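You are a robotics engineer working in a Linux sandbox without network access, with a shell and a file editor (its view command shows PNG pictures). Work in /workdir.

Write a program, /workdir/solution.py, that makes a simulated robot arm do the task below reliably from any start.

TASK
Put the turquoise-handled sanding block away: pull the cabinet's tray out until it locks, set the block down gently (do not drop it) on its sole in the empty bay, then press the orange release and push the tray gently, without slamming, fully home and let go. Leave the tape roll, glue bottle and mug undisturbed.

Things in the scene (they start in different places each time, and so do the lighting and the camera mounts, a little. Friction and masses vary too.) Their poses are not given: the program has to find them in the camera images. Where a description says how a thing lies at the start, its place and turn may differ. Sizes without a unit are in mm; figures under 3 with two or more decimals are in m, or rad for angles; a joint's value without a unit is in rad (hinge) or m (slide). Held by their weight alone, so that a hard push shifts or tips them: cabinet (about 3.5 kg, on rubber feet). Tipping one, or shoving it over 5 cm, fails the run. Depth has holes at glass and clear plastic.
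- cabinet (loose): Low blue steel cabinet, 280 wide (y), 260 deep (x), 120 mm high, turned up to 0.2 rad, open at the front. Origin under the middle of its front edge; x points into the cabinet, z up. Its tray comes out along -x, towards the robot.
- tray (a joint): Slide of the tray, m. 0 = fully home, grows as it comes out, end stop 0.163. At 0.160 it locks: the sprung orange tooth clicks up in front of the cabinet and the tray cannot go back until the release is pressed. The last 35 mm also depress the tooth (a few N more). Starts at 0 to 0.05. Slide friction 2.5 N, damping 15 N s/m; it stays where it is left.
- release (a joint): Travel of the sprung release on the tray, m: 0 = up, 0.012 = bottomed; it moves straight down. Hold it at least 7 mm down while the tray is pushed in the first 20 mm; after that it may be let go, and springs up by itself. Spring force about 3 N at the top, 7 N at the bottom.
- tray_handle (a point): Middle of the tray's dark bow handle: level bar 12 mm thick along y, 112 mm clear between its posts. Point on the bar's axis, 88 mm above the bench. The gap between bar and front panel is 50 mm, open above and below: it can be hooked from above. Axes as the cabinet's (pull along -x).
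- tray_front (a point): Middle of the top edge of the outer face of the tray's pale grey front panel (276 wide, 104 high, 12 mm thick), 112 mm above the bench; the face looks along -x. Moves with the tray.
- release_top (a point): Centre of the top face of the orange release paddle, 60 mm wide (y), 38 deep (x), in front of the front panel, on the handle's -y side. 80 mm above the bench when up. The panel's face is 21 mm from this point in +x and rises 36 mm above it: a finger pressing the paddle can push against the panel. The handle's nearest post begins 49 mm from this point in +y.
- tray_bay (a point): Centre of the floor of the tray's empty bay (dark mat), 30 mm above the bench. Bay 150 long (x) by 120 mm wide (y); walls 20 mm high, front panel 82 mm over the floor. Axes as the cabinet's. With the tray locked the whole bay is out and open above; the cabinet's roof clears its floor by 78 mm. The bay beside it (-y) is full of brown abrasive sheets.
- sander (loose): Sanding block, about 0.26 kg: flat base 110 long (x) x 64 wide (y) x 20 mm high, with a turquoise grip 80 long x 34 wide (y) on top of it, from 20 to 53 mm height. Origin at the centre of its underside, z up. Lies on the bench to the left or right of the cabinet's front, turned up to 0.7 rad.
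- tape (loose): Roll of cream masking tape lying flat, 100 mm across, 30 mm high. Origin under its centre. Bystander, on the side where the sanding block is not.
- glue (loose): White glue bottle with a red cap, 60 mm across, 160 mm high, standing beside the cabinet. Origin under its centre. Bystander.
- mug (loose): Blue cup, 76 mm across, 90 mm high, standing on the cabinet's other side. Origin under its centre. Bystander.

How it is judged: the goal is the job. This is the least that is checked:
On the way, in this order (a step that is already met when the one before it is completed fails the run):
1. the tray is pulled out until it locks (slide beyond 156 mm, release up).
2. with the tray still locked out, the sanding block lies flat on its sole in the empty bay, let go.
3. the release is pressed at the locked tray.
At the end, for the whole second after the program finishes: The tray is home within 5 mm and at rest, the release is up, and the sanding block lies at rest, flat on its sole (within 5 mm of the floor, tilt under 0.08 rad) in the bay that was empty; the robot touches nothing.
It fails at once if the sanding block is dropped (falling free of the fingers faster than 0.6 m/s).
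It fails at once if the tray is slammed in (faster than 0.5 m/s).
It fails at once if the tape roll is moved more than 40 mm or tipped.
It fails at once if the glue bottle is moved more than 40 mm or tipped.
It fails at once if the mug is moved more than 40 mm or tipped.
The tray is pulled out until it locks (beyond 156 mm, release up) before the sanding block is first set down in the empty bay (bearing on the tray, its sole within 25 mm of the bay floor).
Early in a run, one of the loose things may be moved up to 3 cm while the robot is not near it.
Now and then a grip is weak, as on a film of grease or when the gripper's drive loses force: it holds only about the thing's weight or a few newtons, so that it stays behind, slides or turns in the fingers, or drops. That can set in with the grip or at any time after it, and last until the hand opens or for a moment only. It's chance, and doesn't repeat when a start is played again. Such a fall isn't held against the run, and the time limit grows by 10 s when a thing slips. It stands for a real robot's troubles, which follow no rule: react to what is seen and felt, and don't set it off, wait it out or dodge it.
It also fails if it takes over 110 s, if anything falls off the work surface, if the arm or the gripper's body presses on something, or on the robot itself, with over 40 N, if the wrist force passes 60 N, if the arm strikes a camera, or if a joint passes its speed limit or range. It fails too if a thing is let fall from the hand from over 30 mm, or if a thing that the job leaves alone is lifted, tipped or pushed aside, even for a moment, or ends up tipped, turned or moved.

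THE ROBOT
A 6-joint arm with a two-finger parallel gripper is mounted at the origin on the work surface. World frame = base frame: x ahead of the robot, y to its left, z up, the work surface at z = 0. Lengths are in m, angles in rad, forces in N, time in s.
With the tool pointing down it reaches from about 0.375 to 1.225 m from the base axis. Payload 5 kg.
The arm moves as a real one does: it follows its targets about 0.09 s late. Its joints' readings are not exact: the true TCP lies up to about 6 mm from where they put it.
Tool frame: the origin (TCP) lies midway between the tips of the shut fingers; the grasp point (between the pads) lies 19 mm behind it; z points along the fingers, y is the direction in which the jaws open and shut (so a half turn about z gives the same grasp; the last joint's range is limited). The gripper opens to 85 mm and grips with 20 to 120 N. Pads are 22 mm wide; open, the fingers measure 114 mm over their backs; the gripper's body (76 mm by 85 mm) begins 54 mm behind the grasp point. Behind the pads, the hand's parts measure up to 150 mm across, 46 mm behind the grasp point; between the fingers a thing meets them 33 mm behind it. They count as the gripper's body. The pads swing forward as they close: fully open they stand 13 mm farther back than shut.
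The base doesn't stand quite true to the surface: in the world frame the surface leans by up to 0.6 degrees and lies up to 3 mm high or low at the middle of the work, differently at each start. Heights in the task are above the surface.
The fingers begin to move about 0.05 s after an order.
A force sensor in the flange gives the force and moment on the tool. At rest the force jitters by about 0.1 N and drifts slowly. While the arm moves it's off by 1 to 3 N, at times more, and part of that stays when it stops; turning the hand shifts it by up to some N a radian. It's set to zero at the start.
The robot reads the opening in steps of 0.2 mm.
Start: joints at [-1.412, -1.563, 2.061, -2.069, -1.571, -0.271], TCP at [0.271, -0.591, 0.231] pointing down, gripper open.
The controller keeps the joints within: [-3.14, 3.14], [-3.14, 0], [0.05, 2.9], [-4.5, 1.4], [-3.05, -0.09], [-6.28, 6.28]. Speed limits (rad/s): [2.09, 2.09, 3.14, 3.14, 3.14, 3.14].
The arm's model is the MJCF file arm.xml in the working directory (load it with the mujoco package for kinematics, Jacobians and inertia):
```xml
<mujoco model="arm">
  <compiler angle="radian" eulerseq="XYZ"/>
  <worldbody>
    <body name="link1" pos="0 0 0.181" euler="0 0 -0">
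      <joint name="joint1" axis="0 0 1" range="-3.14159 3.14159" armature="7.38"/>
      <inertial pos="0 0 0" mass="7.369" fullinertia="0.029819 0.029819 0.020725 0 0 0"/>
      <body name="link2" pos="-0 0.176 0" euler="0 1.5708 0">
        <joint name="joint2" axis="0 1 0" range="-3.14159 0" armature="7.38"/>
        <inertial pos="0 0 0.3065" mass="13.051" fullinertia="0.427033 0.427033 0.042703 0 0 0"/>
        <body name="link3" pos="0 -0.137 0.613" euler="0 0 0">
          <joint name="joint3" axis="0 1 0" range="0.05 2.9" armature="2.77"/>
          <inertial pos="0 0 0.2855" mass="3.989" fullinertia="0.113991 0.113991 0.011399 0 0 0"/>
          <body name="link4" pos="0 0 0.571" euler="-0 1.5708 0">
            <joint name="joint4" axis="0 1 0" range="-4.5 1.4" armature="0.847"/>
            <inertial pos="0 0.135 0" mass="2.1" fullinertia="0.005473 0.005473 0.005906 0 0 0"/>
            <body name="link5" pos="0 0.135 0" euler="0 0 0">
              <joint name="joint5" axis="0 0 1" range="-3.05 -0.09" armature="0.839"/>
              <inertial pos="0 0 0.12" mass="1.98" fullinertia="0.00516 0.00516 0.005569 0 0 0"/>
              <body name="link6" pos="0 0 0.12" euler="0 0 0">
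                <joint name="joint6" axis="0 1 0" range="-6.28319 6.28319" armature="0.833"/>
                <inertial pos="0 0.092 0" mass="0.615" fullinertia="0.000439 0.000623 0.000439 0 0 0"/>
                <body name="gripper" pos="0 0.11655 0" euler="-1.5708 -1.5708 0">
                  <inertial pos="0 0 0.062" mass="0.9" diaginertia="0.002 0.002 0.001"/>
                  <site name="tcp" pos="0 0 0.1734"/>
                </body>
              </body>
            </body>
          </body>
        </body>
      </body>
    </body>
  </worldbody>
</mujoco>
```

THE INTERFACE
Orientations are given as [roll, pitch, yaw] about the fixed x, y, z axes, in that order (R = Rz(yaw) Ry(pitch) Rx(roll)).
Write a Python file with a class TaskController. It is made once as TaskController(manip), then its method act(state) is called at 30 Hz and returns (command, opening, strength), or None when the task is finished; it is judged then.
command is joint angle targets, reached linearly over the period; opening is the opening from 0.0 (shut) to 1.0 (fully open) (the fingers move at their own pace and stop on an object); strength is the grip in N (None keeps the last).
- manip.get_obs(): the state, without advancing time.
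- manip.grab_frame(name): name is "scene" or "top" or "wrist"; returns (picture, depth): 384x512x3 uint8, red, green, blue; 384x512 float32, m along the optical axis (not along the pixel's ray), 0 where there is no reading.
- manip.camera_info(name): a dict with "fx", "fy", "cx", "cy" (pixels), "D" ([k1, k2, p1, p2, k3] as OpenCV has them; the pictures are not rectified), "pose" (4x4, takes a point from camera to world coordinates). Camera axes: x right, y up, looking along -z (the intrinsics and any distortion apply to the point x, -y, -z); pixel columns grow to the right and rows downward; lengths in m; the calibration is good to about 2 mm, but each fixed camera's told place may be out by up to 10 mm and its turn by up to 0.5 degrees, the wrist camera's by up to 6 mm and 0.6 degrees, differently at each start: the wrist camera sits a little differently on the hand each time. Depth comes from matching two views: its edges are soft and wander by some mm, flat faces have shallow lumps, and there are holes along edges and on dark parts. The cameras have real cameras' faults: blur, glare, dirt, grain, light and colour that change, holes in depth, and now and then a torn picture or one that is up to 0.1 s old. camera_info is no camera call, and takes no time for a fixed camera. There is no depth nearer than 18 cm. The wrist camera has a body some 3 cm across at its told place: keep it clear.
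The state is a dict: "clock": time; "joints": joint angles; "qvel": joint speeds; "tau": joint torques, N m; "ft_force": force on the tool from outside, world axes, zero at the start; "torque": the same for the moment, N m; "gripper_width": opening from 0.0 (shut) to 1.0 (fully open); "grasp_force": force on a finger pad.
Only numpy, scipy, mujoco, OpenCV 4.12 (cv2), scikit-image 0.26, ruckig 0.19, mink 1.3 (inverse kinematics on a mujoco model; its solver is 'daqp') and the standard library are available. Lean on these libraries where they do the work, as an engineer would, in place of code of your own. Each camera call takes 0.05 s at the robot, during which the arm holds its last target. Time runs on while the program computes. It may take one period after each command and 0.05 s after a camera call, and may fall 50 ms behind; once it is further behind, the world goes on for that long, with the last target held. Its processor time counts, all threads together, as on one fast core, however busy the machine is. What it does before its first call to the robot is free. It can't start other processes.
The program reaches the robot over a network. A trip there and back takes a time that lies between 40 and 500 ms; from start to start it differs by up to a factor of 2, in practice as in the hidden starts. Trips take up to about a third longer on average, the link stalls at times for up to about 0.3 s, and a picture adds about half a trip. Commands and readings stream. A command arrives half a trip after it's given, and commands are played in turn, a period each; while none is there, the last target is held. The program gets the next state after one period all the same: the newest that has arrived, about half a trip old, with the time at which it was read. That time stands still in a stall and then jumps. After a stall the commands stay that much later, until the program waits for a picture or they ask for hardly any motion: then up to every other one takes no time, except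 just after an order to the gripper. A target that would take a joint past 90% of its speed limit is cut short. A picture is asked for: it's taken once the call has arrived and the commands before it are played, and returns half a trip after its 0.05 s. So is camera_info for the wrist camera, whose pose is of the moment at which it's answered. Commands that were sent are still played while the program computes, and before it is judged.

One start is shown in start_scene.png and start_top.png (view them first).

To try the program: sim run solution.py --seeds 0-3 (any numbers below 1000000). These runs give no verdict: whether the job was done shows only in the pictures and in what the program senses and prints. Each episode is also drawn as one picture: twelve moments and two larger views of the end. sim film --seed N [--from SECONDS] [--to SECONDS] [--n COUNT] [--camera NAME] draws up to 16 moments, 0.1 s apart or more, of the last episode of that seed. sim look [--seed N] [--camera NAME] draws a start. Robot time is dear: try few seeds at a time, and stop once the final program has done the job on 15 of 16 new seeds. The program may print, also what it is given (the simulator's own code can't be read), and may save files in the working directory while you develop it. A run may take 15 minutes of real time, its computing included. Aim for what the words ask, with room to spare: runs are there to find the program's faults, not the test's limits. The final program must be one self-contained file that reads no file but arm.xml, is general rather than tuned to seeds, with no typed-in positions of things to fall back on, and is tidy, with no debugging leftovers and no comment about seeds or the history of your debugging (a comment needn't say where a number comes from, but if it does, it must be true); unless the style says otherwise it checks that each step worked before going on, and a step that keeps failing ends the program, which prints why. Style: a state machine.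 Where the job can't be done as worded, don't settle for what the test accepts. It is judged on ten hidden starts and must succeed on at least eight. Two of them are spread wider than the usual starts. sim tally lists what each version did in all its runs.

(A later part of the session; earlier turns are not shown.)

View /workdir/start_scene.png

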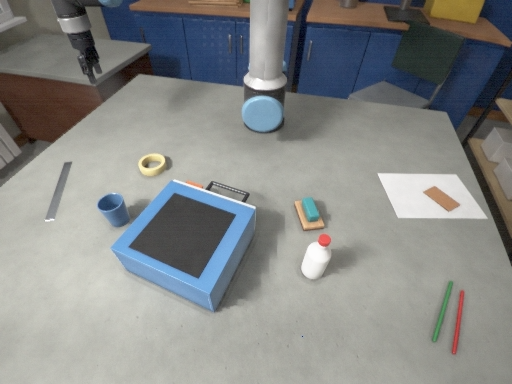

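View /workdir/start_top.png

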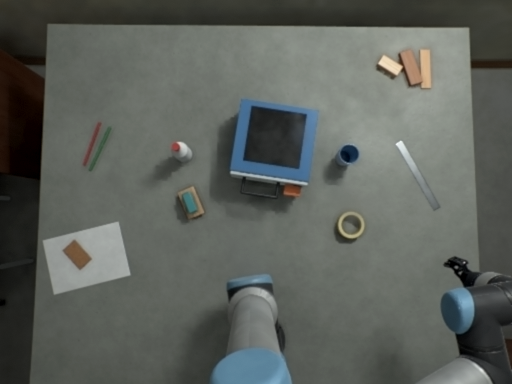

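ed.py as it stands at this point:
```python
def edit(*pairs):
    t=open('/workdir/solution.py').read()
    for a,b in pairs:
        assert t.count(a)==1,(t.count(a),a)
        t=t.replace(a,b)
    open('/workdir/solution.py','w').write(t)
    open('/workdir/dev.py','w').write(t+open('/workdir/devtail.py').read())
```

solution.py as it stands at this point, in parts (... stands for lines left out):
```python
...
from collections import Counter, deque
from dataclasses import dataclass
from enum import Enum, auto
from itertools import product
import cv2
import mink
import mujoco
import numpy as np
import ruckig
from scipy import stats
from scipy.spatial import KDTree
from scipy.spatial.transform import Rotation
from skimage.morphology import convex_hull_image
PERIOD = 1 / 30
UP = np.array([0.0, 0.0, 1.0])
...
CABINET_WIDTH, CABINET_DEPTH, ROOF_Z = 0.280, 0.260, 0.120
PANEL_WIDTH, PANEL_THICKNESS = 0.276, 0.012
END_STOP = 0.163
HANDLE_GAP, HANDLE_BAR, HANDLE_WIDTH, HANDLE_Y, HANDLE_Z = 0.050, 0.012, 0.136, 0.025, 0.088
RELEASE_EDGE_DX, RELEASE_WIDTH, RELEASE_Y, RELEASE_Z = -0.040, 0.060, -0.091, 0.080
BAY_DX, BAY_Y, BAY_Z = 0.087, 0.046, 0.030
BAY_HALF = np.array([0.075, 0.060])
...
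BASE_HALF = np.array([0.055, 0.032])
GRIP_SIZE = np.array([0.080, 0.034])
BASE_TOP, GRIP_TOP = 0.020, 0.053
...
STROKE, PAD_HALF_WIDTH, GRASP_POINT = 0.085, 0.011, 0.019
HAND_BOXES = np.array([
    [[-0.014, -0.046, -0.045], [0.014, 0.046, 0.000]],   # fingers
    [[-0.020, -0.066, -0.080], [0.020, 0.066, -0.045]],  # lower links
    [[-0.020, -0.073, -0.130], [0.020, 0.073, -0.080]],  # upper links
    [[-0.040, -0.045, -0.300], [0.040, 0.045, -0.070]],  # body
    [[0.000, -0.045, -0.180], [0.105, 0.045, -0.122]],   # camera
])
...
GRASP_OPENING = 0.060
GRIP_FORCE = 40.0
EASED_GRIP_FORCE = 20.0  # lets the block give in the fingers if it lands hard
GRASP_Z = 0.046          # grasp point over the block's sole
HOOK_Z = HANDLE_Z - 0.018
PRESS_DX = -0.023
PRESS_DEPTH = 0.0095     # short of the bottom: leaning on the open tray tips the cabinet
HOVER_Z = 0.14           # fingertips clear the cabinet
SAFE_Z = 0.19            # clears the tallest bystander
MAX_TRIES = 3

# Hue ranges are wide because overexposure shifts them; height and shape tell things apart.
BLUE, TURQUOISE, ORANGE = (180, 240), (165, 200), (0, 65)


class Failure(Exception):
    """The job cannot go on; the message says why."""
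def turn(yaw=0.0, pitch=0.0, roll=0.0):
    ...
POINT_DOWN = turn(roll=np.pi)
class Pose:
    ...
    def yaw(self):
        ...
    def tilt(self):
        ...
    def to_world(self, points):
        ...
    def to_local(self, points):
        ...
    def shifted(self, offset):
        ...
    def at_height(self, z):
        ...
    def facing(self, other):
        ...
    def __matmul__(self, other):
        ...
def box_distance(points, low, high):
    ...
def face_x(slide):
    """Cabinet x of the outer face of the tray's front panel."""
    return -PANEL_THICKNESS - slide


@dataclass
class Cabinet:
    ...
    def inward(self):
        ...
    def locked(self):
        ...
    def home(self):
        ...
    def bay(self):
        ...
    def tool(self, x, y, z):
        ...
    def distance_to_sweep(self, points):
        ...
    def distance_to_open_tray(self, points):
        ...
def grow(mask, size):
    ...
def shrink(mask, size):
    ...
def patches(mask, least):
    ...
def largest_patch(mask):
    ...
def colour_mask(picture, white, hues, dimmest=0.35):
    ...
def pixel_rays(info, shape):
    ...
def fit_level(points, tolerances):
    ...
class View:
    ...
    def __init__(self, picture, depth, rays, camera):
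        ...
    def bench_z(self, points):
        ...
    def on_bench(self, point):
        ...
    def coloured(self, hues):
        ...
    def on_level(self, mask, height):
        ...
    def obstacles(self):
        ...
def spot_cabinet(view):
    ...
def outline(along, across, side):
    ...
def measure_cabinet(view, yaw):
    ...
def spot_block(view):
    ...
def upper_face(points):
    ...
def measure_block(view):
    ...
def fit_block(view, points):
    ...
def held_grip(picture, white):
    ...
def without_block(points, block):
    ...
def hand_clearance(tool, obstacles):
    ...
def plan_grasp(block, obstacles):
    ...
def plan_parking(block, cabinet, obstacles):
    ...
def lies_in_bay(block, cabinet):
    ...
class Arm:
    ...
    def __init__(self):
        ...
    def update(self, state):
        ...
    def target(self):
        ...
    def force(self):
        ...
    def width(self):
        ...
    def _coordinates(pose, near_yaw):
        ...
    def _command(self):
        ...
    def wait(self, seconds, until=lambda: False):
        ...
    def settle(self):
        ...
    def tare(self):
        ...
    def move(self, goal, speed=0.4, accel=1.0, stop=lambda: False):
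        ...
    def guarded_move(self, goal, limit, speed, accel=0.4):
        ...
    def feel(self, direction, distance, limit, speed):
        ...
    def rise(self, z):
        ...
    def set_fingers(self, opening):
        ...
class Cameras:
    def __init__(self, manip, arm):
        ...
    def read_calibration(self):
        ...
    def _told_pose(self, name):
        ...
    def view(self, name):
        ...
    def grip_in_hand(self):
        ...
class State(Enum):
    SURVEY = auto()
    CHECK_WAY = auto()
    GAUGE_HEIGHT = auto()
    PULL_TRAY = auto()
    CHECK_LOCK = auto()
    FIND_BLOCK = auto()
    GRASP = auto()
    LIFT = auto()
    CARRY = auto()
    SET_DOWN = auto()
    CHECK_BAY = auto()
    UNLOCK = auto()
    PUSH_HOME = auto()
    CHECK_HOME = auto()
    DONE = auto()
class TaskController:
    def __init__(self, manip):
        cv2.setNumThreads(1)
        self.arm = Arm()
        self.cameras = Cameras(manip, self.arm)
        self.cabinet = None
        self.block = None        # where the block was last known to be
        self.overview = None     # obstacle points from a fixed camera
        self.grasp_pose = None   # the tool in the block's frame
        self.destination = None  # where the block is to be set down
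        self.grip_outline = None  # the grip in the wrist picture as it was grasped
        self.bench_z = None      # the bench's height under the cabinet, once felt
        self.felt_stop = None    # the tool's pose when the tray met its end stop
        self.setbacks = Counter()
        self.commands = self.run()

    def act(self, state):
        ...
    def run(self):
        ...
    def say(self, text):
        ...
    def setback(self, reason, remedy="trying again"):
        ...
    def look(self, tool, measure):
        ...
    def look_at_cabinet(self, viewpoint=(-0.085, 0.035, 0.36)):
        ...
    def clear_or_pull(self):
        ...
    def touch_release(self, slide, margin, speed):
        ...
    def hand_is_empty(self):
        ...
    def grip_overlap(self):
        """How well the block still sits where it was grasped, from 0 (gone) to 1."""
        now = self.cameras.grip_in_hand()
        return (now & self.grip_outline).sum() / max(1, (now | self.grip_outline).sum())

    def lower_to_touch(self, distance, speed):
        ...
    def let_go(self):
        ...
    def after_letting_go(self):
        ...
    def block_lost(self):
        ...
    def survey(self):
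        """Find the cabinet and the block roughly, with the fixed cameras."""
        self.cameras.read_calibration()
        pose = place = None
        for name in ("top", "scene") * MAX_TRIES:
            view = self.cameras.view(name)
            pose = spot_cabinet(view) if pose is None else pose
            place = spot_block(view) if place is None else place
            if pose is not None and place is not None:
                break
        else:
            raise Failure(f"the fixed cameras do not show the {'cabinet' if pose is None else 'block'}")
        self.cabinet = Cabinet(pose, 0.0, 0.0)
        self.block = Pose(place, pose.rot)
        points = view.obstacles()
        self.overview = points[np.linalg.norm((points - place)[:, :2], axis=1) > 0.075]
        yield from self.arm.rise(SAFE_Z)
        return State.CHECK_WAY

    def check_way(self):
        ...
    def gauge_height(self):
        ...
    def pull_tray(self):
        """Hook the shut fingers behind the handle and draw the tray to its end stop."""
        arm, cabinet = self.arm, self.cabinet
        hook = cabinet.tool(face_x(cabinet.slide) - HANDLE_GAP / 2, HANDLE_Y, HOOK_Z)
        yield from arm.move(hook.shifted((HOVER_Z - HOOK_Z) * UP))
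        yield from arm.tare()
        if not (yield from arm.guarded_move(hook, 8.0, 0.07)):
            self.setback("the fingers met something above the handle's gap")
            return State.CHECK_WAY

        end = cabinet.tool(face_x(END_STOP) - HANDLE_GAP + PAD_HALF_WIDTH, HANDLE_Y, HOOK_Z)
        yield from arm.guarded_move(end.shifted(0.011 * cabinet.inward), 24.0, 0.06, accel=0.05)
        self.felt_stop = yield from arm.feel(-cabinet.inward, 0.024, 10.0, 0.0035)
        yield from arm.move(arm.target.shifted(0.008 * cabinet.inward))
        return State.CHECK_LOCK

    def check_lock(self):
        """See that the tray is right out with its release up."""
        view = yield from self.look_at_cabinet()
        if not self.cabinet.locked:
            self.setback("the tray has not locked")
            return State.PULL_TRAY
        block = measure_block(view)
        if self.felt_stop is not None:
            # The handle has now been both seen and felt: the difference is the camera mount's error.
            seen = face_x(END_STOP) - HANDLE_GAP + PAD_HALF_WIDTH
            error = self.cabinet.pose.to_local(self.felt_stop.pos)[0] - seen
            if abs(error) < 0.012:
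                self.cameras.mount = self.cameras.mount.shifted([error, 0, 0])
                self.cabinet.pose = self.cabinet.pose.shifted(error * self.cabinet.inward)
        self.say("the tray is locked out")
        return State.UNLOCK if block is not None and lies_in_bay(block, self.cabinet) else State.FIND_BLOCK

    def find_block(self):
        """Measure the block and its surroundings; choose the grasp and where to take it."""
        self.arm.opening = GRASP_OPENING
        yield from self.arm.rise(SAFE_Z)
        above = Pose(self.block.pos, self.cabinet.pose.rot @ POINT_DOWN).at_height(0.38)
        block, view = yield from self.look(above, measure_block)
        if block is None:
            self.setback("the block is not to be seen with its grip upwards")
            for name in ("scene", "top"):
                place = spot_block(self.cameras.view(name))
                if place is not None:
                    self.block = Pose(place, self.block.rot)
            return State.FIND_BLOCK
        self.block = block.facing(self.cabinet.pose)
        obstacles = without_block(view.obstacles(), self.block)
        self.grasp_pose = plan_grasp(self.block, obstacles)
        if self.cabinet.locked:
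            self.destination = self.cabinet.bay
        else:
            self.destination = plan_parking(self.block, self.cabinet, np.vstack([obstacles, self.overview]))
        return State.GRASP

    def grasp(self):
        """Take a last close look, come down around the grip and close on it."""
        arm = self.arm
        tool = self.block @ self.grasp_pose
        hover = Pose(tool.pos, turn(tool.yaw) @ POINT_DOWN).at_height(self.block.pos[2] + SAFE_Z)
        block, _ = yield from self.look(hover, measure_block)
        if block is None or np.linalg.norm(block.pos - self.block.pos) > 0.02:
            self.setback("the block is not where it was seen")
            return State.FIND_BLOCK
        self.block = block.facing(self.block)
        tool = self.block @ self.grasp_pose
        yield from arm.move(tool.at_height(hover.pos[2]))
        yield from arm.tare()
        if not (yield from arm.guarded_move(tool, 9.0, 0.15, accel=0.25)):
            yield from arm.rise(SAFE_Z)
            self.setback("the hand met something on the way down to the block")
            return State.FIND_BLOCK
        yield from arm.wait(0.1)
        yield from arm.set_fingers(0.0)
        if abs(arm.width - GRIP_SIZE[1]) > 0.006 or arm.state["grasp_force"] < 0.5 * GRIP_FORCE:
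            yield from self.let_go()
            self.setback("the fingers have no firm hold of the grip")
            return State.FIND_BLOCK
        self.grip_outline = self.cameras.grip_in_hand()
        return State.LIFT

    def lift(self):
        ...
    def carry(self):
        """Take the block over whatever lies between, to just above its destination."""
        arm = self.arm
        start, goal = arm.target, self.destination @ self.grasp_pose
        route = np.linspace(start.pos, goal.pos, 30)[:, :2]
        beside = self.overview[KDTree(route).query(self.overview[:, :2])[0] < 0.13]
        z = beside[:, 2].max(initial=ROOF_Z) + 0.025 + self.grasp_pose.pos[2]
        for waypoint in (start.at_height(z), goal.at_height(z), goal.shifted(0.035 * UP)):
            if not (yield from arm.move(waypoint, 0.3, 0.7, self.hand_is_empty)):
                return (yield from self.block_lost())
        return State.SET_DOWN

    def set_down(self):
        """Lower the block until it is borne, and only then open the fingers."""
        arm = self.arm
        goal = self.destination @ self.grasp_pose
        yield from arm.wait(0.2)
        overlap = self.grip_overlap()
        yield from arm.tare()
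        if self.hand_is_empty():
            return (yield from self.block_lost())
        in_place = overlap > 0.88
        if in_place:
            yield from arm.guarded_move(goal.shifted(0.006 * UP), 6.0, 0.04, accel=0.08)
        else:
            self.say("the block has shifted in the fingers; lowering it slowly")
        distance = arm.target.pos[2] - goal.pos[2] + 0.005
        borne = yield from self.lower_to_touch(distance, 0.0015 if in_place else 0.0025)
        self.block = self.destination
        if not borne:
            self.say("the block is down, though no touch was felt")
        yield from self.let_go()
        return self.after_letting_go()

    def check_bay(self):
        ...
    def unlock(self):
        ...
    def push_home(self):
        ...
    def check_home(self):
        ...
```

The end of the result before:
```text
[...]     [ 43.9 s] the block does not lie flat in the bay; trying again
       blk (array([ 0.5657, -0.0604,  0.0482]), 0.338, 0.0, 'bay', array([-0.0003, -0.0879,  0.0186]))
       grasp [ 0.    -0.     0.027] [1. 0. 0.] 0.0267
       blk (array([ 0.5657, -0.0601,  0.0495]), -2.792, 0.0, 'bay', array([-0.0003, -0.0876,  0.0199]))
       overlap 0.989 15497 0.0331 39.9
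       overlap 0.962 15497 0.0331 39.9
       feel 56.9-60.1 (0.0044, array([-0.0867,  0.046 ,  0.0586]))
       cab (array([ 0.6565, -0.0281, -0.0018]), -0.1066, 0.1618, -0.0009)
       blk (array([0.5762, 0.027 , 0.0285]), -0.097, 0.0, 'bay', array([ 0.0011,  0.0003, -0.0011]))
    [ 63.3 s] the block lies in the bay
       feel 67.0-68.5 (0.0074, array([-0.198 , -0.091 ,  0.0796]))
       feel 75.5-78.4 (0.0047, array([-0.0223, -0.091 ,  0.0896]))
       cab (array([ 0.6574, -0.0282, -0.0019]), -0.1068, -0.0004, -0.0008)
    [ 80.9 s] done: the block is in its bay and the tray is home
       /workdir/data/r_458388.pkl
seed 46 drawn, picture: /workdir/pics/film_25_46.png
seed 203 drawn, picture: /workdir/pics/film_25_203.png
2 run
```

```bash
cd /workdir; python3 - <<'E'
from ed import edit
edit(
("        self.overview = None     # obstacle points from a fixed camera","        self.obstacles = None    # points seen so far on things other than the block"),
("self.overview = points[","self.obstacles = points["),
('''        obstacles = without_block(view.obstacles(), self.block)
        self.grasp_pose = plan_grasp(self.block, obstacles)
''','''        nearby = without_block(view.obstacles(), self.block)
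        self.obstacles = np.vstack([self.obstacles, nearby])
        self.grasp_pose = plan_grasp(self.block, nearby)
'''),
("np.vstack([obstacles, self.overview])","self.obstacles"),
("self.overview[KDTree(route).query(self.overview[:, :2])","self.obstacles[KDTree(route).query(self.obstacles[:, :2])"),
("the block is down, though no touch was felt","no touch was felt, though the block was lowered all the way"),
("SAFE_Z = 0.19 ","SAFE_Z = 0.19 "),
("MAX_TRIES = 3\n","MAX_TRIES = 3\n"),
("        self.grip_outline = None  # the grip in the wrist picture as it was grasped","        self.grip_mask = None    # the grip in the wrist picture as it was grasped"),
("(now & self.grip_outline).sum() / max(1, (now | self.grip_outline).sum())","(now & self.grip_mask).sum() / max(1, (now | self.grip_mask).sum())"),
("self.grip_outline = self.cam","self.grip_mask = self.cam"),
("    return -PANEL_THICKNESS - slide\n","    return -PANEL_THICKNESS - slide\n\n\nHOOK_END_X = face_x(END_STOP) - HANDLE_GAP + PAD_HALF_WIDTH  # the hooked tool at the tray's end stop\n"),
("cabinet.tool(face_x(END_STOP) - HANDLE_GAP + PAD_HALF_WIDTH,","cabinet.tool(HOOK_END_X,"),
("            seen = face_x(END_STOP) - HANDLE_GAP + PAD_HALF_WIDTH\n",""),("[0] - seen","[0] - HOOK_END_X"),
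)
E
sed -i 's/grip_outline/grip_mask/' devtail.py; cat solution.py devtail.py > dev.py; sed -n '/^class State/,$p' solution.py; awk 'length>120' solution.py; sim run solution.py --seeds 1000-1007
```

```text
class State(Enum):
    SURVEY = auto()
    CHECK_WAY = auto()
    GAUGE_HEIGHT = auto()
    PULL_TRAY = auto()
    CHECK_LOCK = auto()
    FIND_BLOCK = auto()
    GRASP = auto()
    LIFT = auto()
    CARRY = auto()
    SET_DOWN = auto()
    CHECK_BAY = auto()
    UNLOCK = auto()
    PUSH_HOME = auto()
    CHECK_HOME = auto()
    DONE = auto()


class TaskController:
    def __init__(self, manip):
        cv2.setNumThreads(1)
        self.arm = Arm()
        self.cameras = Cameras(manip, self.arm)
        self.cabinet = None
        self.block = None        # where the block was last known to be
        self.obstacles = None    # points seen so far on things other than the block
        self.grasp_pose = None   # the tool in the block's frame
        self.destination = None  # where the block is to be set down
        self.grip_mask = None    # the grip in the wrist picture as it was grasped
        self.bench_z = None      # the bench's height under the cabinet, once felt
        self.felt_stop = None    # the tool's pose when the tray met its end stop
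        self.setbacks = Counter()
        self.commands = self.run()

    def act(self, state):
        self.arm.update(state)
        return next(self.commands, None)

    def run(self):
        handlers = {
            State.SURVEY: self.survey, State.CHECK_WAY: self.check_way, State.GAUGE_HEIGHT: self.gauge_height,
            State.PULL_TRAY: self.pull_tray, State.CHECK_LOCK: self.check_lock,
            State.FIND_BLOCK: self.find_block, State.GRASP: self.grasp, State.LIFT: self.lift,
            State.CARRY: self.carry, State.SET_DOWN: self.set_down, State.CHECK_BAY: self.check_bay,
            State.UNLOCK: self.unlock, State.PUSH_HOME: self.push_home, State.CHECK_HOME: self.check_home,
        }
        state = State.SURVEY
        try:
            while state is not State.DONE:
                state = yield from handlers[state]()
            self.say("done: the block is in its bay and the tray is home")
        except Failure as failure:
            self.say(f"giving up in {state.name}: {failure}")

    def say(self, text):
        print(f"[{self.arm.state['clock']:5.1f} s] {text}")

    def setback(self, reason, remedy="trying again"):
        """Note that a step failed; the same failure MAX_TRIES times ends the program."""
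        self.setbacks[reason] += 1
        if self.setbacks[reason] >= MAX_TRIES:
            raise Failure(f"{reason}, {MAX_TRIES} times")
        self.say(f"{reason}; {remedy}")

    # Shared steps

    def look(self, tool, measure):
        """Measure from `tool`, shifting a little if glare or dirt spoils the picture.

        Returns the result (None if there is none) and the last view.
        """
        for shift in ([0, 0, 0], [0.02, 0.015, -0.02], [0, -0.02, -0.04]):
            yield from self.arm.move(tool.shifted(tool.rot @ shift))
            yield from self.arm.wait(0.3)
            view = self.cameras.view("wrist")
            result = measure(view)
            if result is not None:
                break
        return result, view

    def look_at_cabinet(self, viewpoint=(-0.085, 0.035, 0.36)):
        """Measure the cabinet and its tray afresh; returns the view."""
        yield from self.arm.rise(self.cabinet.pose.pos[2] + HOVER_Z)
        self.arm.opening = 0.0
        yaw = self.cabinet.pose.yaw
        cabinet, view = yield from self.look(self.cabinet.tool(*viewpoint), lambda v: measure_cabinet(v, yaw))
        if cabinet is None:
            raise Failure("the wrist camera cannot make out the cabinet's front")
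        if self.bench_z is not None:
            cabinet.pose = cabinet.pose.at_height(self.bench_z)
        self.cabinet = cabinet
        return view

    def clear_or_pull(self):
        """The block is moved first if the open tray would hit it or leave the hand no room."""
        if self.cabinet.distance_to_open_tray(self.block.pos) > 0.085:
            return State.PULL_TRAY
        self.setback("the block is in the tray's way", "moving it aside")
        return State.FIND_BLOCK

    def touch_release(self, slide, margin, speed):
        """Feel for the release's top within `margin` of its height; returns the tool's pose or None."""
        arm = self.arm
        paddle = self.cabinet.tool(face_x(slide) + PRESS_DX, RELEASE_Y, RELEASE_Z)
        yield from arm.move(paddle.shifted((HOVER_Z - RELEASE_Z) * UP))
        yield from arm.tare()
        touch = None
        if (yield from arm.guarded_move(paddle.shifted(margin * UP), 7.0, 0.06)):
            yield from arm.tare()
            touch = yield from arm.feel(-UP, 2 * margin, 2.0, speed)
        if touch is None:
            self.setback("the release was not felt where it was seen")
        return touch

    def hand_is_empty(self):
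        return self.arm.width < GRIP_SIZE[1] / 2

    def grip_overlap(self):
        """How well the block still sits where it was grasped, from 0 (gone) to 1."""
        now = self.cameras.grip_in_hand()
        return (now & self.grip_mask).sum() / max(1, (now | self.grip_mask).sum())

    def lower_to_touch(self, distance, speed):
        """Lower the block until something bears it; returns whether that was felt."""
        arm = self.arm
        lowest = arm.target.pos[2] - distance
        arm.strength = EASED_GRIP_FORCE
        yield from arm.tare()
        while arm.target.pos[2] > lowest:
            touch = yield from arm.feel(-UP, arm.target.pos[2] - lowest, 1.3, speed)
            if touch is None:
                break
            yield from arm.move(touch.shifted(-0.0002 * UP))
            yield from arm.wait(0.3)
            if arm.force[2] > 1.0:
                return True
        return False

    def let_go(self):
        yield from self.arm.set_fingers(GRASP_OPENING)
        yield from self.arm.rise(SAFE_Z)

    def after_letting_go(self):
        return State.CHECK_BAY if self.cabinet.locked else State.CHECK_WAY

    def block_lost(self):
        self.block = Pose(self.arm.pose.pos, self.block.rot)
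        self.setback("the block slipped out of the fingers")
        yield from self.let_go()
        return self.after_letting_go()

    # States

    def survey(self):
        """Find the cabinet and the block roughly, with the fixed cameras."""
        self.cameras.read_calibration()
        pose = place = None
        for name in ("top", "scene") * MAX_TRIES:
            view = self.cameras.view(name)
            pose = spot_cabinet(view) if pose is None else pose
            place = spot_block(view) if place is None else place
            if pose is not None and place is not None:
                break
        else:
            raise Failure(f"the fixed cameras do not show the {'cabinet' if pose is None else 'block'}")
        self.cabinet = Cabinet(pose, 0.0, 0.0)
        self.block = Pose(place, pose.rot)
        points = view.obstacles()
        self.obstacles = points[np.linalg.norm((points - place)[:, :2], axis=1) > 0.075]
        yield from self.arm.rise(SAFE_Z)
        return State.CHECK_WAY

    def check_way(self):
        """Measure the cabinet and see what lies in front of it."""
        view = yield from self.look_at_cabinet((-0.045, 0.0, 0.35))
        self.block = measure_block(view) or self.block
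        points = view.obstacles()
        x, _, z = self.cabinet.pose.to_local(points).T
        others = np.linalg.norm((points - self.block.pos)[:, :2], axis=1) > 0.09
        in_front = points[others & (x < face_x(self.cabinet.slide) - 0.01) & (z < 0.05)]
        if np.sum(self.cabinet.distance_to_sweep(in_front) < -0.002) > 10:
            raise Failure("a thing that must be left alone lies in the tray's way")
        return State.GAUGE_HEIGHT if self.bench_z is None else self.clear_or_pull()

    def gauge_height(self):
        """Touch the sprung release lightly, to learn the height error of the wrist camera."""
        yield from self.look_at_cabinet((-0.07, -0.02, 0.235))
        touch = yield from self.touch_release(self.cabinet.slide, 0.014, 0.008)
        if touch is None:
            return State.CHECK_WAY
        error = self.cabinet.pose.to_local(touch.pos)[2] - RELEASE_Z
        self.cameras.mount = self.cameras.mount.shifted([0, 0, -error])
        self.cabinet.pose = self.cabinet.pose.shifted(error * UP)
        self.bench_z = self.cabinet.pose.pos[2]
        yield from self.arm.rise(self.bench_z + HOVER_Z)
        return self.clear_or_pull()

    def pull_tray(self):
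        """Hook the shut fingers behind the handle and draw the tray to its end stop."""
        arm, cabinet = self.arm, self.cabinet
        hook = cabinet.tool(face_x(cabinet.slide) - HANDLE_GAP / 2, HANDLE_Y, HOOK_Z)
        yield from arm.move(hook.shifted((HOVER_Z - HOOK_Z) * UP))
        yield from arm.tare()
        if not (yield from arm.guarded_move(hook, 8.0, 0.07)):
            self.setback("the fingers met something above the handle's gap")
            return State.CHECK_WAY

        end = cabinet.tool(HOOK_END_X, HANDLE_Y, HOOK_Z)
        yield from arm.guarded_move(end.shifted(0.011 * cabinet.inward), 24.0, 0.06, accel=0.05)
        self.felt_stop = yield from arm.feel(-cabinet.inward, 0.024, 10.0, 0.0035)
        yield from arm.move(arm.target.shifted(0.008 * cabinet.inward))
        return State.CHECK_LOCK

    def check_lock(self):
        """See that the tray is right out with its release up."""
        view = yield from self.look_at_cabinet()
        if not self.cabinet.locked:
            self.setback("the tray has not locked")
            return State.PULL_TRAY
        block = measure_block(view)
        if self.felt_stop is not None:
            # The handle has now been both seen and felt: the difference is the camera mount's error.
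            error = self.cabinet.pose.to_local(self.felt_stop.pos)[0] - HOOK_END_X
            if abs(error) < 0.012:
                self.cameras.mount = self.cameras.mount.shifted([error, 0, 0])
                self.cabinet.pose = self.cabinet.pose.shifted(error * self.cabinet.inward)
        self.say("the tray is locked out")
        return State.UNLOCK if block is not None and lies_in_bay(block, self.cabinet) else State.FIND_BLOCK

    def find_block(self):
        """Measure the block and its surroundings; choose the grasp and where to take it."""
        self.arm.opening = GRASP_OPENING
        yield from self.arm.rise(SAFE_Z)
        above = Pose(self.block.pos, self.cabinet.pose.rot @ POINT_DOWN).at_height(0.38)
        block, view = yield from self.look(above, measure_block)
        if block is None:
            self.setback("the block is not to be seen with its grip upwards")
            for name in ("scene", "top"):
                place = spot_block(self.cameras.view(name))
                if place is not None:
                    self.block = Pose(place, self.block.rot)
            return State.FIND_BLOCK
        self.block = block.facing(self.cabinet.pose)
        nearby = without_block(view.obstacles(), self.block)
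        self.obstacles = np.vstack([self.obstacles, nearby])
        self.grasp_pose = plan_grasp(self.block, nearby)
        if self.cabinet.locked:
            self.destination = self.cabinet.bay
        else:
            self.destination = plan_parking(self.block, self.cabinet, self.obstacles)
        return State.GRASP

    def grasp(self):
        """Take a last close look, come down around the grip and close on it."""
        arm = self.arm
        tool = self.block @ self.grasp_pose
        hover = Pose(tool.pos, turn(tool.yaw) @ POINT_DOWN).at_height(self.block.pos[2] + SAFE_Z)
        block, _ = yield from self.look(hover, measure_block)
        if block is None or np.linalg.norm(block.pos - self.block.pos) > 0.02:
            self.setback("the block is not where it was seen")
            return State.FIND_BLOCK
        self.block = block.facing(self.block)
        tool = self.block @ self.grasp_pose
        yield from arm.move(tool.at_height(hover.pos[2]))
        yield from arm.tare()
        if not (yield from arm.guarded_move(tool, 9.0, 0.15, accel=0.25)):
            yield from arm.rise(SAFE_Z)
            self.setback("the hand met something on the way down to the block")
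            return State.FIND_BLOCK
        yield from arm.wait(0.1)
        yield from arm.set_fingers(0.0)
        if abs(arm.width - GRIP_SIZE[1]) > 0.006 or arm.state["grasp_force"] < 0.5 * GRIP_FORCE:
            yield from self.let_go()
            self.setback("the fingers have no firm hold of the grip")
            return State.FIND_BLOCK
        self.grip_mask = self.cameras.grip_in_hand()
        return State.LIFT

    def lift(self):
        """Lift a little and see that the block came along."""
        yield from self.arm.move(self.arm.target.shifted(0.010 * UP), accel=0.4)
        yield from self.arm.wait(0.25)
        if self.hand_is_empty() or self.grip_overlap() < 0.93:
            if not self.hand_is_empty():
                yield from self.lower_to_touch(0.010, 0.002)
            yield from self.let_go()
            self.setback("the block slipped as it was lifted")
            return State.GRASP
        return State.CARRY

    def carry(self):
        """Take the block over whatever lies between, to just above its destination."""
        arm = self.arm
        start, goal = arm.target, self.destination @ self.grasp_pose
        route = np.linspace(start.pos, goal.pos, 30)[:, :2]
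        beside = self.obstacles[KDTree(route).query(self.obstacles[:, :2])[0] < 0.13]
        z = beside[:, 2].max(initial=ROOF_Z) + 0.025 + self.grasp_pose.pos[2]
        for waypoint in (start.at_height(z), goal.at_height(z), goal.shifted(0.035 * UP)):
            if not (yield from arm.move(waypoint, 0.3, 0.7, self.hand_is_empty)):
                return (yield from self.block_lost())
        return State.SET_DOWN

    def set_down(self):
        """Lower the block until it is borne, and only then open the fingers."""
        arm = self.arm
        goal = self.destination @ self.grasp_pose
        yield from arm.wait(0.2)
        overlap = self.grip_overlap()
        yield from arm.tare()
        if self.hand_is_empty():
            return (yield from self.block_lost())
        in_place = overlap > 0.88
        if in_place:
            yield from arm.guarded_move(goal.shifted(0.006 * UP), 6.0, 0.04, accel=0.08)
        else:
            self.say("the block has shifted in the fingers; lowering it slowly")
        distance = arm.target.pos[2] - goal.pos[2] + 0.005
        borne = yield from self.lower_to_touch(distance, 0.0015 if in_place else 0.0025)
        self.block = self.destination
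        if not borne:
            self.say("no touch was felt, though the block was lowered all the way")
        yield from self.let_go()
        return self.after_letting_go()

    def check_bay(self):
        """See that the block lies flat in the bay of the tray, which is still locked."""
        view = yield from self.look_at_cabinet()
        block = measure_block(view)
        if block is None and self.cabinet.distance_to_sweep(self.block.pos) < 0:
            block, _ = yield from self.look(self.arm.target, measure_block)
        if block is not None:
            self.block = block
        if not self.cabinet.locked:
            self.setback("the tray has not stayed locked")
            return State.PULL_TRAY
        if block is None or not lies_in_bay(block, self.cabinet):
            self.setback("the block does not lie flat in the bay")
            return State.FIND_BLOCK
        self.say("the block lies in the bay")
        return State.UNLOCK

    def unlock(self):
        """Press the release a set depth past first touch and start the tray inwards."""
        arm, cabinet = self.arm, self.cabinet
        touch = yield from self.touch_release(END_STOP, 0.007, 0.006)
        if touch is None:
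            return State.CHECK_HOME
        pressed = touch.shifted(-PRESS_DEPTH * UP)
        yield from arm.move(pressed, 0.02)
        yield from arm.wait(0.15)
        if not (yield from arm.guarded_move(pressed.shifted(0.048 * cabinet.inward), 18.0, 0.025, accel=0.05)):
            yield from arm.move(arm.target.shifted(-0.008 * cabinet.inward))
            self.setback("the tray did not give with the release pressed")
            return State.CHECK_HOME
        yield from arm.move(arm.target.shifted((PRESS_DEPTH + 0.01) * UP), 0.04)
        return State.PUSH_HOME

    def push_home(self):
        """Push on the panel above the release, and feel for the end of the travel."""
        arm, inward = self.arm, self.cabinet.inward
        remaining = face_x(0) - PAD_HALF_WIDTH - self.cabinet.pose.to_local(arm.target.pos)[0]
        if (yield from arm.guarded_move(arm.target.shifted((remaining - 0.004) * inward), 16.0, 0.06, accel=0.05)):
            yield from arm.feel(inward, 0.016, 6.0, 0.002)
        yield from arm.move(arm.target.shifted(-0.008 * inward))
        return State.CHECK_HOME

    def check_home(self):
        """See that the tray is home; if it is not, go back to the release or the panel."""
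        yield from self.look_at_cabinet()
        cabinet = self.cabinet
        if cabinet.home:
            return State.DONE
        if cabinet.locked:
            self.setback("the tray is still locked")
            return State.UNLOCK
        self.setback("the tray is not home")
        start = cabinet.tool(face_x(cabinet.slide) + PRESS_DX, RELEASE_Y, RELEASE_Z + 0.012)
        yield from self.arm.move(start.shifted((HOVER_Z - RELEASE_Z) * UP))
        yield from self.arm.tare()
        clear = yield from self.arm.guarded_move(start, 6.0, 0.06)
        return State.PUSH_HOME if clear else State.CHECK_HOME
seed 1000: ran (67.68 s)
  peaks (forces smoothed over 0.04 s; joint_speed as a share of its limit): {'wrist_N': 20.73, 'joint_speed': 0.43}
  printed:
    [ 25.0 s] the tray is locked out
    [ 47.9 s] the block lies in the bay
    [ 65.9 s] done: the block is in its bay and the tray is home
seed 1001: ran (62.06 s)
  peaks (forces smoothed over 0.04 s; joint_speed as a share of its limit): {'wrist_N': 16.9, 'joint_speed': 0.47}
  printed:
    [ 22.1 s] the tray is locked out
    [ 42.8 s] the block lies in the bay
    [ 60.4 s] done: the block is in its bay and the tray is home
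seed 1002: ran (74.87 s)
  peaks (forces smoothed over 0.04 s; joint_speed as a share of its limit): {'wrist_N': 29.96, 'joint_speed': 0.49}
  printed:
    [ 24.6 s] the tray is locked out
    [ 35.9 s] the block slipped as it was lifted; trying again
    [ 54.5 s] the block lies in the bay
    [ 73.1 s] done: the block is in its bay and the tray is home
seed 1003: ran (63.03 s)
  peaks (forces smoothed over 0.04 s; joint_speed as a share of its limit): {'wrist_N': 21.19, 'joint_speed': 0.52}
  printed:
    [ 22.9 s] the tray is locked out
    [ 43.5 s] the block lies in the bay
    [ 61.2 s] done: the block is in its bay and the tray is home
seed 1004: ran (62.2 s)
  peaks (forces smoothed over 0.04 s; joint_speed as a share of its limit): {'wrist_N': 16.64, 'joint_speed': 0.47}
  printed:
    [ 22.5 s] the tray is locked out
    [ 44.1 s] the block lies in the bay
    [ 60.5 s] done: the block is in its bay and the tray is home
seed 1005: ran (68.01 s)
  peaks (forces smoothed over 0.04 s; joint_speed as a share of its limit): {'wrist_N': 20.63, 'joint_speed': 0.46}
  printed:
    [ 25.9 s] the tray is locked out
    [ 48.8 s] the block lies in the bay
    [ 66.2 s] done: the block is in its bay and the tray is home
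seed 1006: ran (62.43 s)
  peaks (forces smoothed over 0.04 s; joint_speed as a share of its limit): {'wrist_N': 19.12, 'joint_speed': 0.44}
  printed:
    [ 22.7 s] the tray is locked out
    [ 43.5 s] the block lies in the bay
    [ 60.8 s] done: the block is in its bay and the tray is home
seed 1007: ran (68.18 s)
  peaks (forces smoothed over 0.04 s; joint_speed as a share of its limit): {'wrist_N': 20.9, 'joint_speed': 0.43}
  printed:
    [ 25.8 s] the tray is locked out
    [ 48.0 s] the block lies in the bay
    [ 66.4 s] done: the block is in its bay and the tray is home
seed 1000 drawn, picture: /workdir/pics/film_33_1000.png
seed 1001 drawn, picture: /workdir/pics/film_33_1001.png
seed 1002 drawn, picture: /workdir/pics/film_33_1002.png
seed 1003 drawn, picture: /workdir/pics/film_33_1003.png
seed 1004 drawn, picture: /workdir/pics/film_33_1004.png
seed 1005 drawn, picture: /workdir/pics/film_33_1005.png
seed 1006 drawn, picture: /workdir/pics/film_33_1006.png
seed 1007 drawn, picture: /workdir/pics/film_33_1007.png
8 run
```

```bash
cd /workdir; sim run solution.py --seeds 1008-1015; sim tally
```

```text
seed 1008: ran (66.4 s, 0.05 s of it while the program computed)
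  peaks (forces smoothed over 0.04 s; joint_speed as a share of its limit): {'wrist_N': 22.57, 'joint_speed': 0.44}
  printed:
    [ 24.9 s] the tray is locked out
    [ 47.2 s] the block lies in the bay
    [ 64.6 s] done: the block is in its bay and the tray is home
seed 1009: ran (62.95 s, 0.05 s of it while the program computed)
  peaks (forces smoothed over 0.04 s; joint_speed as a share of its limit): {'wrist_N': 25.41, 'joint_speed': 0.45}
  printed:
    [ 22.4 s] the tray is locked out
    [ 43.7 s] the block lies in the bay
    [ 61.2 s] done: the block is in its bay and the tray is home
seed 1010: ran (89.18 s, 0.05 s of it while the program computed)
  peaks (forces smoothed over 0.04 s; joint_speed as a share of its limit): {'wrist_N': 30.31, 'joint_speed': 0.43}
  printed:
    [ 10.7 s] the block is in the tray's way; moving it aside
    [ 46.9 s] the tray is locked out
    [ 69.5 s] the block lies in the bay
    [ 87.4 s] done: the block is in its bay and the tray is home
seed 1011: ran (65.47 s)
  peaks (forces smoothed over 0.04 s; joint_speed as a share of its limit): {'wrist_N': 21.55, 'joint_speed': 0.53}
  printed:
    [ 23.7 s] the tray is locked out
    [ 45.9 s] the block lies in the bay
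    [ 63.8 s] done: the block is in its bay and the tray is home
seed 1012: ran (62.34 s)
  peaks (forces smoothed over 0.04 s; joint_speed as a share of its limit): {'wrist_N': 17.02, 'joint_speed': 0.43}
  printed:
    [ 22.1 s] the tray is locked out
    [ 44.0 s] the block lies in the bay
    [ 60.7 s] done: the block is in its bay and the tray is home
seed 1013: ran (67.06 s, 0.05 s of it while the program computed)
  peaks (forces smoothed over 0.04 s; joint_speed as a share of its limit): {'wrist_N': 17.32, 'joint_speed': 0.43}
  printed:
    [ 25.1 s] the tray is locked out
    [ 46.5 s] the block lies in the bay
    [ 65.3 s] done: the block is in its bay and the tray is home
seed 1014: ran (64.01 s)
  peaks (forces smoothed over 0.04 s; joint_speed as a share of its limit): {'wrist_N': 20.58, 'joint_speed': 0.48}
  printed:
    [ 22.7 s] the tray is locked out
    [ 44.8 s] the block lies in the bay
    [ 62.2 s] done: the block is in its bay and the tray is home
seed 1015: ran (66.08 s, 0.05 s of it while the program computed)
  peaks (forces smoothed over 0.04 s; joint_speed as a share of its limit): {'wrist_N': 21.67, 'joint_speed': 0.52}
  printed:
    [ 24.8 s] the tray is locked out
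    [ 45.6 s] the block lies in the bay
    [ 64.3 s] done: the block is in its bay and the tray is home
seed 1008 drawn, picture: /workdir/pics/film_41_1008.png
seed 1009 drawn, picture: /workdir/pics/film_41_1009.png
seed 1010 drawn, picture: /workdir/pics/film_41_1010.png
seed 1011 drawn, picture: /workdir/pics/film_41_1011.png
seed 1012 drawn, picture: /workdir/pics/film_41_1012.png
seed 1013 drawn, picture: /workdir/pics/film_41_1013.png
seed 1014 drawn, picture: /workdir/pics/film_41_1014.png
seed 1015 drawn, picture: /workdir/pics/film_41_1015.png
8 run
version 1, probe0.py: 2 runs, on seeds 1-2; peak wrist force 0 N, highest fall 0 mm, largest shift of a thing to be left alone 0 mm
version 2, probe1.py: 3 runs, on seeds 2,11,22; peak wrist force 5 N, highest fall 0 mm, largest shift of a thing to be left alone 0 mm
version 3, probe2.py: 1 runs, on seeds 2; peak wrist force 2 N, highest fall 0 mm, largest shift of a thing to be left alone 0 mm
version 4, probe2.py: 1 runs, on seeds 2; peak wrist force 25 N, highest fall 0 mm, largest shift of a thing to be left alone 0 mm
version 5, dev.py: 2 runs, on seeds 22,72; peak wrist force 61 N, highest fall 0 mm, largest shift of a thing to be left alone 0 mm
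version 6, dev.py: 6 runs, on seeds 11,24,46,72,75,80; peak wrist force 23 N, highest fall 0 mm, largest shift of a thing to be left alone 0 mm
version 7, dev.py: 8 runs, on seeds 24,37,80,95,200-203; peak wrist force 26 N, highest fall 0 mm, largest shift of a thing to be left alone 0 mm
version 8, devmis.py: 2 runs, on seeds 46,203; peak wrist force 23 N, highest fall 0 mm, largest shift of a thing to be left alone 0 mm
version 9, solution.py as it stands: 16 runs, on seeds 1000-1015; peak wrist force 30 N, highest fall 0 mm, largest shift of a thing to be left alone 0 mm
```

```bash
cd /workdir; python3 - <<'E'
import cv2,glob,numpy as np,subprocess,re
T=dict(zip(range(1000,1016),[47.9,42.8,54.5,43.5,44.1,48.8,43.5,48,47.2,43.7,69.5,45.9,44,46.5,44.8,45.6]));I=[]
for s,t in T.items():
    e=cv2.imread(sorted(glob.glob(f'pics/film_[34][13]_{s}.png'))[0])[675:]
    o=subprocess.run(f'sim film --seed {s} --from {t+.3} --to {t+.4} --n 1 --camera wrist',shell=True,capture_output=True,text=True).stdout
    b=cv2.imread(re.search(r'/\S+png',o)[0])
    I.append(cv2.putText(np.hstack([cv2.resize(b,(224,168),interpolation=3),cv2.resize(e,(448,168),interpolation=3)]),str(s),(3,160),0,.6,(0,255,255),2))
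I+=[I[0]*0]*2
cv2.imwrite('m.png',np.vstack([np.hstack(I[k:k+3]) for k in range(0,18,3)]))
E
```

View /workdir/m.png

View /workdir/pics/film_41_1010.png

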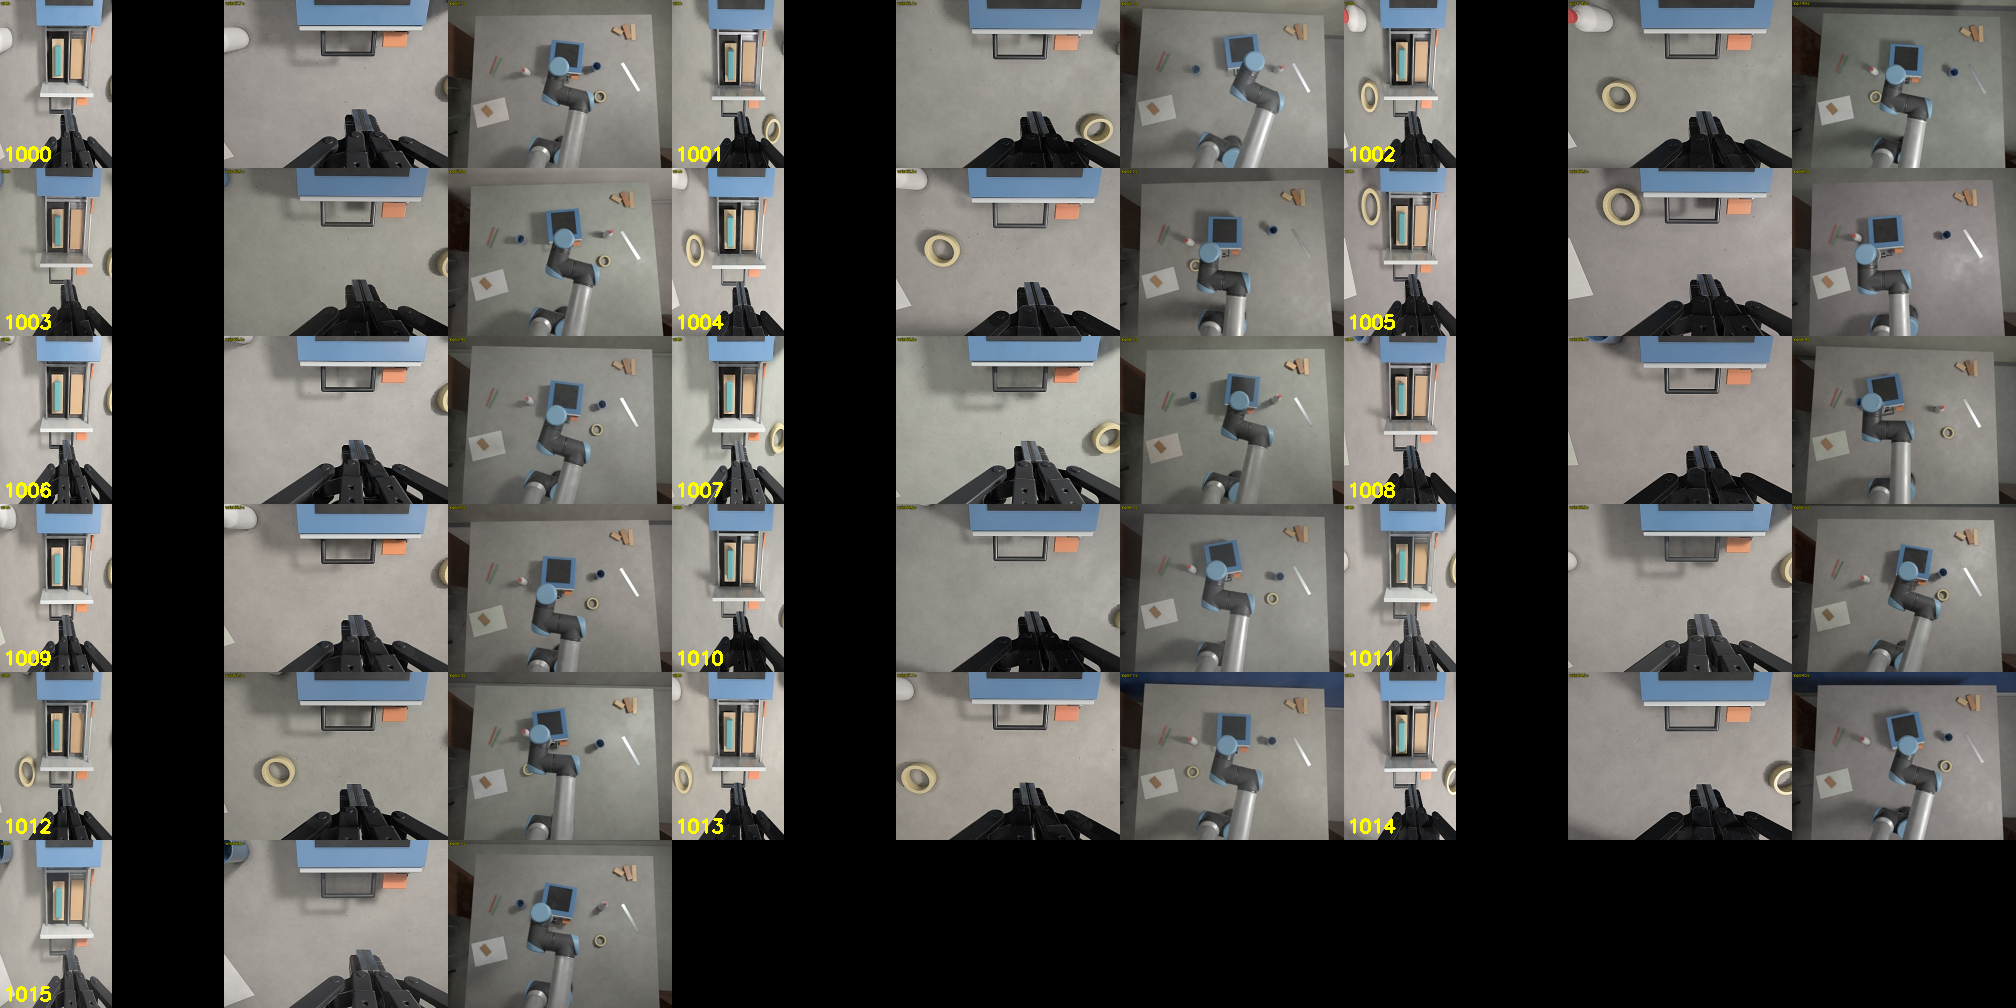

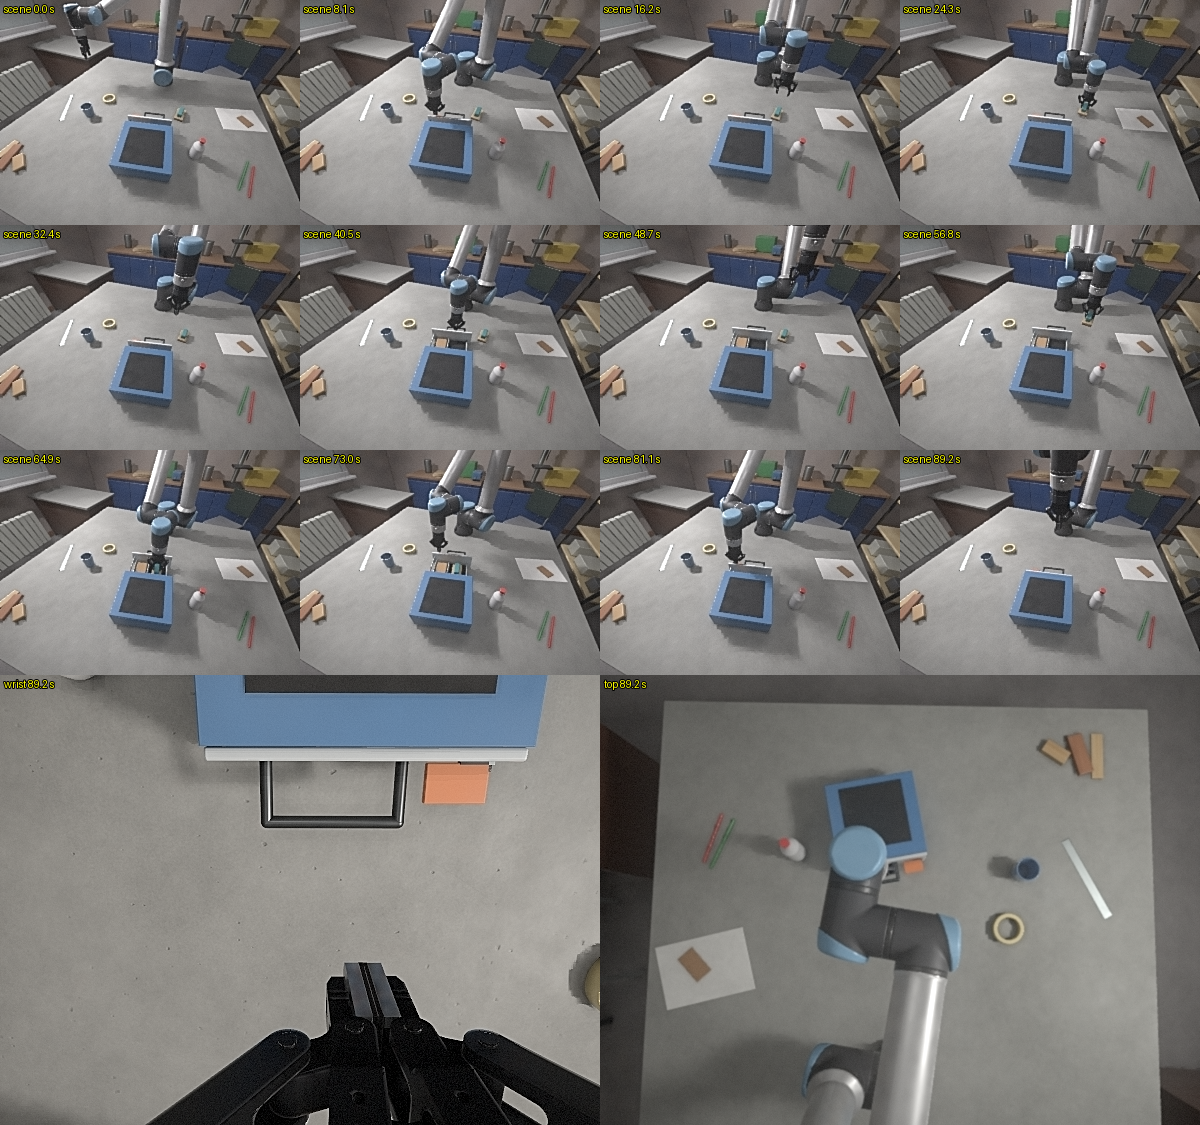

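```bash
cd /workdir; rm -rf data __pycache__ base.py probe?.py t?.py dv.py plot.py show.py off.py off2.py ed.py dev.py devmis.py devtail.py o.txt m.png m2.png; ls; sim tally | tail -1
```

```text
arm.xml
pics
solution.py
start_scene.png
start_top.png
version 9, solution.py as it stands: 16 runs, on seeds 1000-1015; peak wrist force 30 N, highest fall 0 mm, largest shift of a thing to be left alone 0 mm
```

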